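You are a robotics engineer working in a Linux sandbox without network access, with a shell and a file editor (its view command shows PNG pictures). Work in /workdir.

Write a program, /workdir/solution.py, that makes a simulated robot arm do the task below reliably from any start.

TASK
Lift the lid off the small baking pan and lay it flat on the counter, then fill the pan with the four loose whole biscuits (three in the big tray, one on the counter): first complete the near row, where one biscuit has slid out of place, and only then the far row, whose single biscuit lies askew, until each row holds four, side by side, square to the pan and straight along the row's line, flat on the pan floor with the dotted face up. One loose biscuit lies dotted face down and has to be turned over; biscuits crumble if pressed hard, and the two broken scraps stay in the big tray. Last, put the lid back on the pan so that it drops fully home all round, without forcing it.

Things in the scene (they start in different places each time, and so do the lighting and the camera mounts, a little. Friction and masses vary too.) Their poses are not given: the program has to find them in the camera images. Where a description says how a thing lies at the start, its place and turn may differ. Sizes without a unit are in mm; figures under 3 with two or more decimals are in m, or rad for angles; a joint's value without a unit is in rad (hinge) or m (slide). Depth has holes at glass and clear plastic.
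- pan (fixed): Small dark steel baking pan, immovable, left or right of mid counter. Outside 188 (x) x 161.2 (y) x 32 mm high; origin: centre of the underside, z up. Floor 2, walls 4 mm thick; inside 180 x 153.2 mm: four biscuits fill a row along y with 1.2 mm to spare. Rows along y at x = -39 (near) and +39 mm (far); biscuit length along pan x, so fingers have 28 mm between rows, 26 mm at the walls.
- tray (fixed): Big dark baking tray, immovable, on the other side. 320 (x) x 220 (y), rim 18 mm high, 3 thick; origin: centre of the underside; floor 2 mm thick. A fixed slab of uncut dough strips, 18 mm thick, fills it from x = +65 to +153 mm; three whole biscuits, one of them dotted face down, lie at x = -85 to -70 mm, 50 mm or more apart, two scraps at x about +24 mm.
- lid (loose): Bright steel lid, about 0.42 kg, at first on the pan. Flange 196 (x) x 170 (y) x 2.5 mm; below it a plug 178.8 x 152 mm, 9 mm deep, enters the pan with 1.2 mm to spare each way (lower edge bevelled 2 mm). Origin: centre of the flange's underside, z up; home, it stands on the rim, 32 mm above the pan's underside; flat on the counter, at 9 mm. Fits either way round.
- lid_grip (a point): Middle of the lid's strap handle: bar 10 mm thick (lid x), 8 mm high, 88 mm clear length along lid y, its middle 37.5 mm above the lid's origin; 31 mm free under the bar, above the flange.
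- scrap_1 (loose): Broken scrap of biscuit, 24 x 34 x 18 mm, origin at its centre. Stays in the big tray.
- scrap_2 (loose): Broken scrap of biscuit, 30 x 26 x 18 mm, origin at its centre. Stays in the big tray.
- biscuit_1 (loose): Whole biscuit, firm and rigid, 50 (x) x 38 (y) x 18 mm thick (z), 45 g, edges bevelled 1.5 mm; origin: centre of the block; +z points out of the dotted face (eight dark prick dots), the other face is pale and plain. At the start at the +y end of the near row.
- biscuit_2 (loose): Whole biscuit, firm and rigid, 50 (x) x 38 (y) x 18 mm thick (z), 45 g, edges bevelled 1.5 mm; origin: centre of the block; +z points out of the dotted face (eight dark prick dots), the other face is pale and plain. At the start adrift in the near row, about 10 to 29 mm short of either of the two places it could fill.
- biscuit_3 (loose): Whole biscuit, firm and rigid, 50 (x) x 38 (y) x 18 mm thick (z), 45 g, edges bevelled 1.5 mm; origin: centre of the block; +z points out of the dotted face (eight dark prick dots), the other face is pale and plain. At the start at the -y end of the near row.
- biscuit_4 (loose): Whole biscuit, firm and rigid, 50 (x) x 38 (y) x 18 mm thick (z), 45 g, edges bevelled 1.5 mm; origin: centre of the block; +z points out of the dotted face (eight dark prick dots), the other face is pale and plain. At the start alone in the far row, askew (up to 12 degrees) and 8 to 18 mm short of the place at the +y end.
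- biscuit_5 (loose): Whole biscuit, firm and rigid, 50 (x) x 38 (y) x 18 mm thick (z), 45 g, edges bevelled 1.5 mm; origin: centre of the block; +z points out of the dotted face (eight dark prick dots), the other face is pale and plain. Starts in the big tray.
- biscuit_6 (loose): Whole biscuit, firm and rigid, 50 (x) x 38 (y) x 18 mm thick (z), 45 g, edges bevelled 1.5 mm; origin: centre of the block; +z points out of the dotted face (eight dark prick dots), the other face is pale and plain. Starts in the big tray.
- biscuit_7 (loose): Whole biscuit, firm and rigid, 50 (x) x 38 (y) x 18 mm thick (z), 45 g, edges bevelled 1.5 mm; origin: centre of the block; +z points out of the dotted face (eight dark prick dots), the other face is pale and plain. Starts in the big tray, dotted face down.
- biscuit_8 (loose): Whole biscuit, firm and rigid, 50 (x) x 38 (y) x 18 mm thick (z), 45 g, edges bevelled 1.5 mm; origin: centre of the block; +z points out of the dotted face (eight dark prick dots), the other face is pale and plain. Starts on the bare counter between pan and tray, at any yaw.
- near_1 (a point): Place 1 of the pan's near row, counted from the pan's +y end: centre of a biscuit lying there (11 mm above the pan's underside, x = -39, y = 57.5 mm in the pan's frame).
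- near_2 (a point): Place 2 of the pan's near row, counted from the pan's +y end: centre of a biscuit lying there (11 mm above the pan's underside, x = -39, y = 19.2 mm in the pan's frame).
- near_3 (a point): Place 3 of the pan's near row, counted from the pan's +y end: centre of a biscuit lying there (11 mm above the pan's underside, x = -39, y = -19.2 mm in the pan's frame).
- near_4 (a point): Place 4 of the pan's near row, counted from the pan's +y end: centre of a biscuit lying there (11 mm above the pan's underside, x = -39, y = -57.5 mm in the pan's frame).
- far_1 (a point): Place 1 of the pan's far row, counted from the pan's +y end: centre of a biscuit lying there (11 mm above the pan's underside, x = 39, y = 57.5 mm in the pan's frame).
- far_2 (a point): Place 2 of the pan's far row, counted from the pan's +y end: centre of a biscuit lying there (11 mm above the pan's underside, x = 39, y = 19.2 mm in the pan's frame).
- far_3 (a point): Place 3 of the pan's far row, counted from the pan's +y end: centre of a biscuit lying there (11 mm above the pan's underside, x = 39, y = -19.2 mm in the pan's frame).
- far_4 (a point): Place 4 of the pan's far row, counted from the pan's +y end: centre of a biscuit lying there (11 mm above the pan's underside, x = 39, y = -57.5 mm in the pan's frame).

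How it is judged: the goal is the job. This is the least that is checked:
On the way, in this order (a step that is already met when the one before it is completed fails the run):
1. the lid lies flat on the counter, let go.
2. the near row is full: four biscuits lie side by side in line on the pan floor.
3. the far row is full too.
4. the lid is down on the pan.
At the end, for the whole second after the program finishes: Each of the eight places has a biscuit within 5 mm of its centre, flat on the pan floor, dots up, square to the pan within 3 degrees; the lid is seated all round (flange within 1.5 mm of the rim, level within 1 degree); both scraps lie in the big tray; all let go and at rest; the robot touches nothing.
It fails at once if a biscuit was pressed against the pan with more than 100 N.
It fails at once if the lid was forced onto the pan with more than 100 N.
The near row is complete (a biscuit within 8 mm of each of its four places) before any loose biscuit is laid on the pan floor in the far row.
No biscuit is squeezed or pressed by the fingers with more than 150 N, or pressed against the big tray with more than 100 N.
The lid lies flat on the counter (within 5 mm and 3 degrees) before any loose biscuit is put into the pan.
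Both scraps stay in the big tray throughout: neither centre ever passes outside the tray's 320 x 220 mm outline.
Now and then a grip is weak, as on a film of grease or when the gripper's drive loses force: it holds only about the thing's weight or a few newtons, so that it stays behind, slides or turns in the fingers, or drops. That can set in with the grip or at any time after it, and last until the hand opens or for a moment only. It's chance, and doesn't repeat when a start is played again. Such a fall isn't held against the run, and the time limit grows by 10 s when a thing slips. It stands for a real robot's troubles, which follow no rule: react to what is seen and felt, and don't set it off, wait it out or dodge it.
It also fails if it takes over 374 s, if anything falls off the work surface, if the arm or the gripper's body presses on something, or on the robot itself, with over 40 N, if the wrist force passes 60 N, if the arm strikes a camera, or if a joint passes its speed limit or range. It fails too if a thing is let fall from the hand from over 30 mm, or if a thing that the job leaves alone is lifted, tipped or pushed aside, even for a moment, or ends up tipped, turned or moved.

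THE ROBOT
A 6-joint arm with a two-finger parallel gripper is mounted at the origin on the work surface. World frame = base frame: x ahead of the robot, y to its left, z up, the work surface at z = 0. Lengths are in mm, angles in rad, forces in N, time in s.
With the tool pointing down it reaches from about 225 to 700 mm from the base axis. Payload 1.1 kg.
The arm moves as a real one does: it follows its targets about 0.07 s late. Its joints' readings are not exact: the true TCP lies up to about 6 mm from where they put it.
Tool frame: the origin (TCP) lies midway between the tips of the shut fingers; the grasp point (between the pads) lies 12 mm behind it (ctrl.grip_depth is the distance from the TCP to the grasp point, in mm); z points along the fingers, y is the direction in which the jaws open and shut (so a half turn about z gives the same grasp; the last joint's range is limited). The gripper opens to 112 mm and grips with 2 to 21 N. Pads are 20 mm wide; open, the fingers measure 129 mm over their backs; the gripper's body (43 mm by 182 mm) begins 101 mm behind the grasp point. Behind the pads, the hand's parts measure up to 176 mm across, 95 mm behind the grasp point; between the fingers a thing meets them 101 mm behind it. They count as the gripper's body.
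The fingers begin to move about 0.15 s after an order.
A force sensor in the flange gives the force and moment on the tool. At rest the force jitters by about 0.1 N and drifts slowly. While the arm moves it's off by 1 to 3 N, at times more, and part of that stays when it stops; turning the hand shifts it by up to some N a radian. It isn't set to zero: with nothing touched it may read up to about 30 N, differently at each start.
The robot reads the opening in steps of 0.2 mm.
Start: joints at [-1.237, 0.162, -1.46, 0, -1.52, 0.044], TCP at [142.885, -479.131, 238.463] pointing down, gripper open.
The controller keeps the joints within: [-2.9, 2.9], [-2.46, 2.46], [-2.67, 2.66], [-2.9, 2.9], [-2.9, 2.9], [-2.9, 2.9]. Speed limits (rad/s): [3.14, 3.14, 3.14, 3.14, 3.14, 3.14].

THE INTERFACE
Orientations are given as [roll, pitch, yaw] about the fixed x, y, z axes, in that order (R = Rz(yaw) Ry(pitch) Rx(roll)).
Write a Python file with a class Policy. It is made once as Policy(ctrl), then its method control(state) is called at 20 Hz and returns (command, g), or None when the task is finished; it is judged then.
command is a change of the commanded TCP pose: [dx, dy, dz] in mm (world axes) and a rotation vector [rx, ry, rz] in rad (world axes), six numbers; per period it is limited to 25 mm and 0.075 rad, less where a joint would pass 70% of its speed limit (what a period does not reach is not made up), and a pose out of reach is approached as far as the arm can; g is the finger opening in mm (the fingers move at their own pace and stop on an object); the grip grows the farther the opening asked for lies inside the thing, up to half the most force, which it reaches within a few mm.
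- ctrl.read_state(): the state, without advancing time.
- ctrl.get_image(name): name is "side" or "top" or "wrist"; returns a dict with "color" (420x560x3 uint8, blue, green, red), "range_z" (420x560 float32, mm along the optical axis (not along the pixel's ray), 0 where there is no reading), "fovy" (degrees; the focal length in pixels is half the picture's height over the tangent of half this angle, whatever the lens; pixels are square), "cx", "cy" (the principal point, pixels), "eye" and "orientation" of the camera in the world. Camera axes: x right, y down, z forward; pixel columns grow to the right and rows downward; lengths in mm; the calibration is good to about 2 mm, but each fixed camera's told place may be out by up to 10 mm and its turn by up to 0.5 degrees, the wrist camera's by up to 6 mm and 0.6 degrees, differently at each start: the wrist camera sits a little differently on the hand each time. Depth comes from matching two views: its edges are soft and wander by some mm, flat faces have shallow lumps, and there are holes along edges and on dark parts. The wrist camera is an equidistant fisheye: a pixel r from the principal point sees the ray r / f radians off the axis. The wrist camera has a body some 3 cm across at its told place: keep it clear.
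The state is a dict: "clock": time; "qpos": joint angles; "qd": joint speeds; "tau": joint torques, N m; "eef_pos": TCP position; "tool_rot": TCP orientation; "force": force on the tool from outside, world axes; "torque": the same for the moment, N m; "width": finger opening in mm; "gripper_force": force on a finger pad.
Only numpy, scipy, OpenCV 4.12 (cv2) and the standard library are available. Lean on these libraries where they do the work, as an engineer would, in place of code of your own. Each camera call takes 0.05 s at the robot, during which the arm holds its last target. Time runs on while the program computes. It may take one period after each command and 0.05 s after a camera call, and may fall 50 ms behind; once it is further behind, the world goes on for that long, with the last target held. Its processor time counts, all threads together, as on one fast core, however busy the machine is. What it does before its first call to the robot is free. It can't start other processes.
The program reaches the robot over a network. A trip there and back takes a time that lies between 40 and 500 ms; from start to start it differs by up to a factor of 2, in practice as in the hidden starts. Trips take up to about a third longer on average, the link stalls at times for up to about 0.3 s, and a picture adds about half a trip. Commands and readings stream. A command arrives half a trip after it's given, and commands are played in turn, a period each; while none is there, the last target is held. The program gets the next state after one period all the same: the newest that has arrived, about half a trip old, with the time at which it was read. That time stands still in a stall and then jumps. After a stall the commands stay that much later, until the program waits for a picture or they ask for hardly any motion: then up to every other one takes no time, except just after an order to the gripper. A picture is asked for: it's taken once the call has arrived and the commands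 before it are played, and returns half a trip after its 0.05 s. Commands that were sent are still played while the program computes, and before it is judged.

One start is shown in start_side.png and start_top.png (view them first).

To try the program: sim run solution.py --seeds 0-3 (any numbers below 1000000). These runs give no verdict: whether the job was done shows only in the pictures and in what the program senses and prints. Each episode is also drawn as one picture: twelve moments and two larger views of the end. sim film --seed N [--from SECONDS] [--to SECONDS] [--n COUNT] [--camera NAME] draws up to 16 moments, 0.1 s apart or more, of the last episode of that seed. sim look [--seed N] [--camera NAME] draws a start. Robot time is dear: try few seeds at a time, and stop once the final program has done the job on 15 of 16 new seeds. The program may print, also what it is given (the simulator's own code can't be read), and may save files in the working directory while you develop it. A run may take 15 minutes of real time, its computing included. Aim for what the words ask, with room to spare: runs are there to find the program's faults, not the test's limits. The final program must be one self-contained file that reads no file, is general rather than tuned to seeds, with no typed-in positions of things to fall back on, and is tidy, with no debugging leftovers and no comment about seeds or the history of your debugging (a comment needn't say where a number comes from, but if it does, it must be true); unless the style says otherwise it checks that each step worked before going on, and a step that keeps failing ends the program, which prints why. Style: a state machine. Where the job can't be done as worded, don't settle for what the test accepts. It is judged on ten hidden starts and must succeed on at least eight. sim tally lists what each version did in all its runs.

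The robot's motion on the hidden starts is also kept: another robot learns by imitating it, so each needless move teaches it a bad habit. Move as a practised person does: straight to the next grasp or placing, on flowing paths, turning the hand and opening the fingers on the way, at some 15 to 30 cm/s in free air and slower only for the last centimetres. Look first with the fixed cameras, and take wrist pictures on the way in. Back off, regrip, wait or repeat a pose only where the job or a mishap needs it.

View /workdir/start_side.png

View /workdir/start_top.png

```bash
cd /workdir; ls -la; sim --help; nproc; free -g; python3 -c "import numpy,scipy,cv2,sys;print(numpy.__version__,scipy.__version__,cv2.__version__,sys.version)"
```

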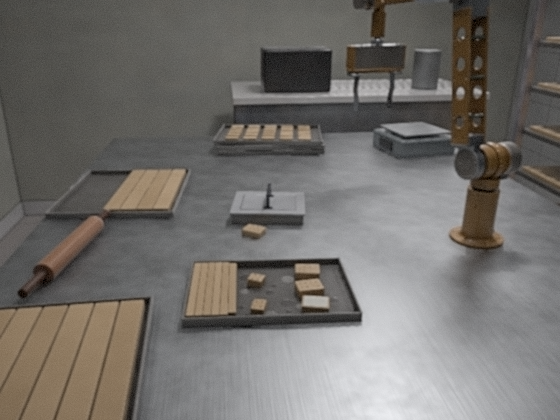

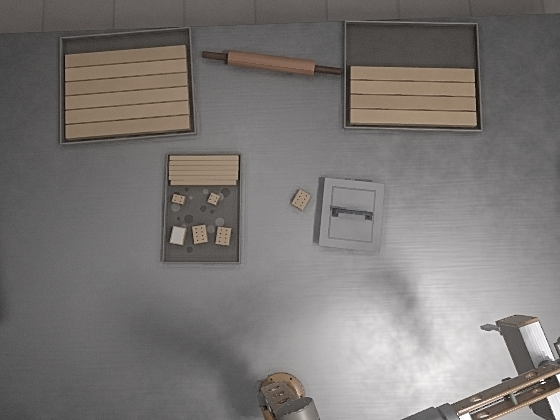

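```text
total 620
drwxr-xr-x  3 agent agent   4096 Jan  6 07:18 .
drwxr-xr-x 23 root  root    4096 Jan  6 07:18 ..
drwxr-xr-x  2 agent agent   4096 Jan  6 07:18 pics
-rw-r--r--  1 agent agent 323751 Jan  1  1970 start_side.png
-rw-r--r--  1 agent agent 290924 Jan  1  1970 start_top.png
usage: sim [-h] {run,look,film,tally} ...

positional arguments:
  {run,look,film,tally}

options:
  -h, --help            show this help message and exit
4
               total        used        free      shared  buff/cache   available
Mem:               7           0           7           0           0           7
Swap:              0           0           0
2.3.5 1.16.1 4.12.0 3.13.15 (main, Aug  5 2026, 12:25:43) [GCC 15.3.0]
```

```bash
cd /workdir; for c in run look film tally; do sim $c --help; done; ls pics; python3 -c "import matplotlib" ; pip list 2>/dev/null
```

```text
usage: sim run [-h] [--seeds SEEDS] [--film] program

positional arguments:
  program

options:
  -h, --help     show this help message and exit
  --seeds SEEDS
  --film
usage: sim look [-h] [--seed SEED] [--camera CAMERA]

options:
  -h, --help       show this help message and exit
  --seed SEED
  --camera CAMERA
usage: sim film [-h] [--seed SEED] [--from START] [--to STOP] [--n N]
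                [--camera CAMERA]

options:
  -h, --help       show this help message and exit
  --seed SEED
  --from START
  --to STOP
  --n N
  --camera CAMERA
usage: sim tally [-h] [program]

positional arguments:
  program

options:
  -h, --help  show this help message and exit
Traceback (most recent call last):
  File "<string>", line 1, in <module>
    import matplotlib
ModuleNotFoundError: No module named 'matplotlib'
```

```bash
cd /workdir; mkdir -p dev data; cat > dev/p0.py <<'E'
import numpy as np, pickle, time
from scipy.spatial.transform import Rotation as Ro
class Policy:
    def __init__(s, ctrl):
        s.c=ctrl; s.g=s.run(); s.log=[]; s.im=[]; s.w=112
        print([a for a in dir(ctrl) if a[0]!='_'], ctrl.grip_depth)
    def control(s, st):
        s.st=st
        if not s.log: s.p=np.array(st['eef_pos'],float); s.R=Ro.from_euler('xyz',st['tool_rot']); print(st)
        s.log.append((dict(st),s.p.copy(),s.R.as_rotvec(),s.w))
        try: return next(s.g)
        except StopIteration:
            pickle.dump((s.log,s.im),open('/workdir/data/p0.pkl','wb')); return None
    def snap(s,n):
        im=s.c.get_image(n); s.im.append((n,im,s.c.read_state(),len(s.log)))
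    def move(s,p,R,T,hold=12):
        p0=s.p.copy();R0=s.R; rv=(R*R0.inv()).as_rotvec(); n=int(T*20)
        for i in range(1,n+1):
            u=i/n;u=u*u*(3-2*u)
            q=p0+(np.array(p)-p0)*u; Q=Ro.from_rotvec(rv*u)*R0
            d=np.r_[q-s.p,(Q*s.R.inv()).as_rotvec()]; s.p=q;s.R=Q
            yield d,s.w
        for i in range(hold): yield np.zeros(6),s.w
    def run(s):
        for n in ('top','side','wrist'): s.snap(n)
        yield np.zeros(6),s.w
        y0=s.st['tool_rot'][2]
        D=lambda y:Ro.from_euler('xyz',[np.pi,0,y])
        yield from s.move([380,-150,200],D(y0+1.28),2.5); s.snap('wrist')
        yield from s.move([420,-150,120],D(y0+1.28),1.5); s.snap('wrist')
        s.w=60
        yield from s.move([420,-150,120],D(y0+1.28+1.57),2); s.snap('wrist');s.snap('side');s.snap('top')
        yield from s.move([360,170,120],D(y0+1.28+1.57),2); s.snap('wrist')
        s.w=0
        yield from s.move([360,170,70],D(y0+1.28+1.57),1,20); s.snap('wrist')
        s.w=70
        yield from s.move([360,0,120],Ro.from_rotvec([.785,0,0])*D(y0+1.28+1.57),2); s.snap('wrist');s.snap('side');s.snap('top')
        yield from s.move([360,0,120],Ro.from_rotvec([-.785,0,0])*D(y0+1.28+1.57),4); s.snap('wrist');s.snap('side');s.snap('top')
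E
time sim run dev/p0.py --seeds 0; ls pics
```

```text
seed 0: ran (26.68 s)
  peaks (forces smoothed over 0.04 s; joint_speed as a share of its limit): {'wrist_N': 1.67, 'joint_speed': 0.38}
  printed:
    ['MotionError', 'get_image', 'grip_depth', 'read_state'] 11.5
    {'clock': 0.0, 'qpos': array([-1.23733717,  0.16150161, -1.46652326,  0.0029088 , -1.51721592,
            0.04365216]), 'qd': array([ 1.62682509e-03, -1.47537276e-03, -3.22728383e-03, -1.70922203e-03,
           -3.56655921e-03, -2.75314143e-05]), 'tau': array([  0.03783298, -11.84635491,   7.72086566,  -0.49732902,
            -0.02530862,   0.0185402 ]), 'eef_pos': array([ 143.21851589, -477.65735863,  235.46001597]), 'tool_rot': array([-3.13885057,  0.00377162, -1.28114524]), 'force': array([  6.51591402,  12.42129193, -20.79913782]), 'torque': array([ 0.42125265, -0.02484945,  0.11821271]), 'gripper_force': 0.0, 'width': 111.655}
seed 0 drawn, picture: /workdir/pics/film_1_0.png
1 run
film_1_0.png

real	0m23.678s
user	0m0.026s
sys	0m0.008s
```

```bash
cd /workdir; cat > dev/v0.py <<'E'
import pickle,numpy as np,cv2
from scipy.spatial.transform import Rotation as Ro
np.set_printoptions(precision=3,suppress=True,linewidth=160)
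log,ims=pickle.load(open('data/p0.pkl','rb'))
W=[]
for n,im,st,k in ims:
    print(n,k,st['clock'],{a:b for a,b in im.items() if a not in('color','range_z')})
    if n=='wrist':
        R=Ro.from_euler('xyz',st['tool_rot']); o=np.array(im['orientation'])
        C=Ro.from_euler('xyz',o) if o.size==3 else Ro.from_matrix(o)
        print('   ',R.inv().apply(im['eye']-st['eef_pos']),(R.inv()*C).as_matrix().ravel(),st['qpos'],st['width'])
        d=cv2.applyColorMap(np.clip(im['range_z']/400*255,0,255).astype('u1'),cv2.COLORMAP_TURBO)
        W.append(np.hstack([im['color'],d]))
cv2.imwrite('data/a.png',np.vstack(W[:4]));cv2.imwrite('data/b.png',np.vstack(W[4:]))
for i in list(range(0,75,3)):
    st,p,r,w=log[i];print(i,st['clock'],st['eef_pos'],p,st['force'])
E
python3 dev/v0.py
```

View /workdir/pics/film_1_0.png

View /workdir/data/a.png

View /workdir/data/b.png

```text
top 1 0.2417 {'fovy': 51.50301937160537, 'cx': 272.53704086915644, 'cy': 211.44283064805467, 'eye': array([ 315.604,   -2.513, 1227.487]), 'orientation': array([-2.974, -0.001, -1.581])}
side 1 0.575 {'fovy': 45.36807233880445, 'cx': 268.1150268977756, 'cy': 209.79400856096095, 'eye': array([ 617.19 , 1059.166,  481.024]), 'orientation': array([-1.943, -0.022,  3.052])}
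wrist 1 0.95 {'fovy': 65.43752581663875, 'cx': 280.60369286870235, 'cy': 206.02774318655437, 'eye': array([ 157.007, -545.165,  408.442]), 'orientation': array([ 2.897,  0.002, -2.851])}
    [  67.987    5.591 -173.243] [ 0.001 -0.971 -0.239  1.     0.001  0.    -0.    -0.239  0.971] [-1.237  0.161 -1.467  0.003 -1.517  0.044] 111.655
wrist 64 4.4667 {'fovy': 65.43752581663875, 'cx': 280.60369286870235, 'cy': 206.02774318655437, 'eye': array([ 446.626, -156.17 ,  376.236]), 'orientation': array([ 2.901, -0.002, -1.57 ])}
    [  68.031    5.444 -173.235] [ 0.001 -0.971 -0.239  1.     0.001  0.001 -0.    -0.239  0.971] [-0.324 -0.071 -1.783 -0.002 -1.429 -0.324] 111.655
wrist 106 6.9333 {'fovy': 65.43752581663875, 'cx': 280.60369286870235, 'cy': 206.02774318655437, 'eye': array([ 486.982, -156.633,  296.497]), 'orientation': array([ 2.904, -0.003, -1.571])}
    [  67.985    5.592 -173.238] [ 0.001 -0.971 -0.239  1.     0.001  0.    -0.    -0.239  0.971] [-0.296  0.076 -1.823 -0.002 -1.238 -0.295] 111.655
wrist 158 9.8917 {'fovy': 65.43752581663875, 'cx': 280.60369286870235, 'cy': 206.02774318655437, 'eye': array([424.773, -84.151, 296.377]), 'orientation': array([ 2.904, -0.003, -0.001])}
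    [  68.014    5.546 -173.171] [ 0.001 -0.971 -0.239  1.     0.001  0.    -0.    -0.239  0.971] [-0.3    0.079 -1.82   0.005 -1.241 -1.871] 59.984
side 158 10.2583 {'fovy': 45.36807233880445, 'cx': 268.1150268977756, 'cy': 209.79400856096095, 'eye': array([ 617.19 , 1059.166,  481.024]), 'orientation': array([-1.943, -0.022,  3.052])}
top 158 10.5833 {'fovy': 51.50301937160537, 'cx': 272.53704086915644, 'cy': 211.44283064805467, 'eye': array([ 315.604,   -2.513, 1227.487]), 'orientation': array([-2.974, -0.001, -1.581])}
wrist 210 13.5 {'fovy': 65.43752581663875, 'cx': 280.60369286870235, 'cy': 206.02774318655437, 'eye': array([364.292, 235.651, 296.299]), 'orientation': array([ 2.902,  0.001, -0.001])}
    [  68.053    5.545 -173.229] [ 0.001 -0.971 -0.239  1.     0.001  0.    -0.    -0.239  0.971] [ 0.492 -0.051 -1.952  0.002 -1.241 -1.077] 59.984
wrist 250 15.875 {'fovy': 65.43752581663875, 'cx': 280.60369286870235, 'cy': 206.02774318655437, 'eye': array([364.926, 235.817, 246.462]), 'orientation': array([ 2.904, -0.003, -0.001])}
    [  67.988    5.594 -173.247] [ 0.001 -0.971 -0.239  1.     0.001  0.    -0.    -0.239  0.971] [ 0.492  0.004 -2.022  0.002 -1.112 -1.078] 0.48900000000000005
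wrist 302 18.7917 {'fovy': 65.43752581663875, 'cx': 280.60369286870235, 'cy': 206.02774318655437, 'eye': array([364.813, -76.618, 293.311]), 'orientation': array([-2.594, -0.002, -0.003])}
    [  67.916    5.545 -173.305] [ 0.001 -0.971 -0.239  1.     0.001  0.001 -0.001 -0.239  0.971] [-0.527  0.133 -1.944  0.662 -1.539 -2.283] 69.927
side 302 19.1333 {'fovy': 45.36807233880445, 'cx': 268.1150268977756, 'cy': 209.79400856096095, 'eye': array([ 617.19 , 1059.166,  481.024]), 'orientation': array([-1.943, -0.022,  3.052])}
top 302 19.4583 {'fovy': 51.50301937160537, 'cx': 272.53704086915644, 'cy': 211.44283064805467, 'eye': array([ 315.604,   -2.513, 1227.487]), 'orientation': array([-2.974, -0.001, -1.581])}
wrist 394 24.6 {'fovy': 65.43752581663875, 'cx': 280.60369286870235, 'cy': 206.02774318655437, 'eye': array([364.95 , 168.78 , 198.153]), 'orientation': array([ 2.119, -0.003,  0.001])}
    [  67.987    5.592 -173.243] [ 0.001 -0.971 -0.239  1.     0.001  0.    -0.    -0.239  0.971] [ 0.586  0.125 -2.05  -0.631 -1.487 -0.757] 69.927
side 394 24.9 {'fovy': 45.36807233880445, 'cx': 268.1150268977756, 'cy': 209.79400856096095, 'eye': array([ 617.19 , 1059.166,  481.024]), 'orientation': array([-1.943, -0.022,  3.052])}
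top 394 25.2833 {'fovy': 51.50301937160537, 'cx': 272.53704086915644, 'cy': 211.44283064805467, 'eye': array([ 315.604,   -2.513, 1227.487]), 'orientation': array([-2.974, -0.001, -1.581])}
0 0.0 [ 143.219 -477.657  235.46 ] [ 143.219 -477.657  235.46 ] [  6.516  12.421 -20.799]
3 1.0833 [ 143.22  -477.655  235.469] [ 144.325 -476.127  235.294] [  6.572  12.253 -20.89 ]
6 1.2417 [ 143.221 -477.654  235.478] [ 149.848 -468.483  234.467] [  6.473  12.374 -20.932]
9 1.3833 [ 143.368 -476.512  237.024] [ 159.464 -455.177  233.027] [  5.929  12.601 -20.967]
12 1.5417 [ 150.995 -467.099  236.883] [ 172.557 -437.059  231.066] [  5.577  12.656 -21.041]
15 1.7083 [ 162.928 -452.919  235.786] [ 188.514 -414.978  228.677] [  5.901  12.548 -20.874]
18 1.8417 [ 171.087 -438.621  234.13 ] [ 206.721 -389.782  225.95 ] [  5.094  12.284 -21.163]
21 2.0 [ 188.38  -416.024  231.742] [ 226.566 -362.322  222.978] [  4.906  12.135 -20.846]
24 2.15 [ 206.836 -390.764  229.098] [ 247.433 -333.446  219.853] [  3.826  13.151 -21.502]
27 2.2917 [ 225.655 -364.813  226.36 ] [ 268.709 -304.004  216.667] [  4.633  12.954 -20.586]
30 2.4333 [ 245.3   -337.476  223.463] [ 289.781 -274.845  213.511] [  3.963  12.399 -21.841]
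33 2.5667 [ 263.919 -310.869  220.665] [ 310.034 -246.819  210.478] [  3.366  11.557 -20.384]
36 2.7083 [ 283.518 -282.306  217.69 ] [ 328.855 -220.774  207.659] [  2.547  12.46  -21.954]
39 2.9 [ 310.105 -245.101  213.809] [ 345.631 -197.56   205.147] [  2.818  10.493 -20.522]
42 3.05 [ 328.71  -219.183  211.238] [ 359.747 -178.026  203.033] [  1.967   9.779 -20.243]
45 3.1917 [ 344.211 -197.12   209.898] [ 370.589 -163.022  201.409] [  1.556   9.875 -20.488]
48 3.3583 [ 358.331 -175.006  206.154] [ 377.545 -153.397  200.368] [  1.066   9.226 -21.348]
51 3.4917 [ 367.506 -161.87   203.915] [ 380. -150.  200.] [  1.137  10.948 -21.393]
54 3.625 [ 375.231 -154.163  203.227] [ 380. -150.  200.] [  0.895   9.618 -21.941]
57 3.8 [ 380.469 -151.349  202.884] [ 380. -150.  200.] [  1.192   9.812 -21.035]
60 3.95 [ 379.78  -151.25   202.929] [ 380. -150.  200.] [  0.94   10.026 -21.137]
63 4.1 [ 378.608 -150.853  202.942] [ 380. -150.  200.] [  1.033  10.016 -20.978]
66 4.6167 [ 378.576 -151.084  202.985] [ 381.12 -150.    197.76] [  0.941   9.927 -21.145]
69 4.7333 [ 378.564 -151.107  202.907] [ 384.16 -150.    191.68] [  1.093  10.016 -20.85 ]
72 4.9167 [ 381.927 -152.223  200.479] [ 388.64 -150.    182.72] [  1.338  10.294 -20.66 ]
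```

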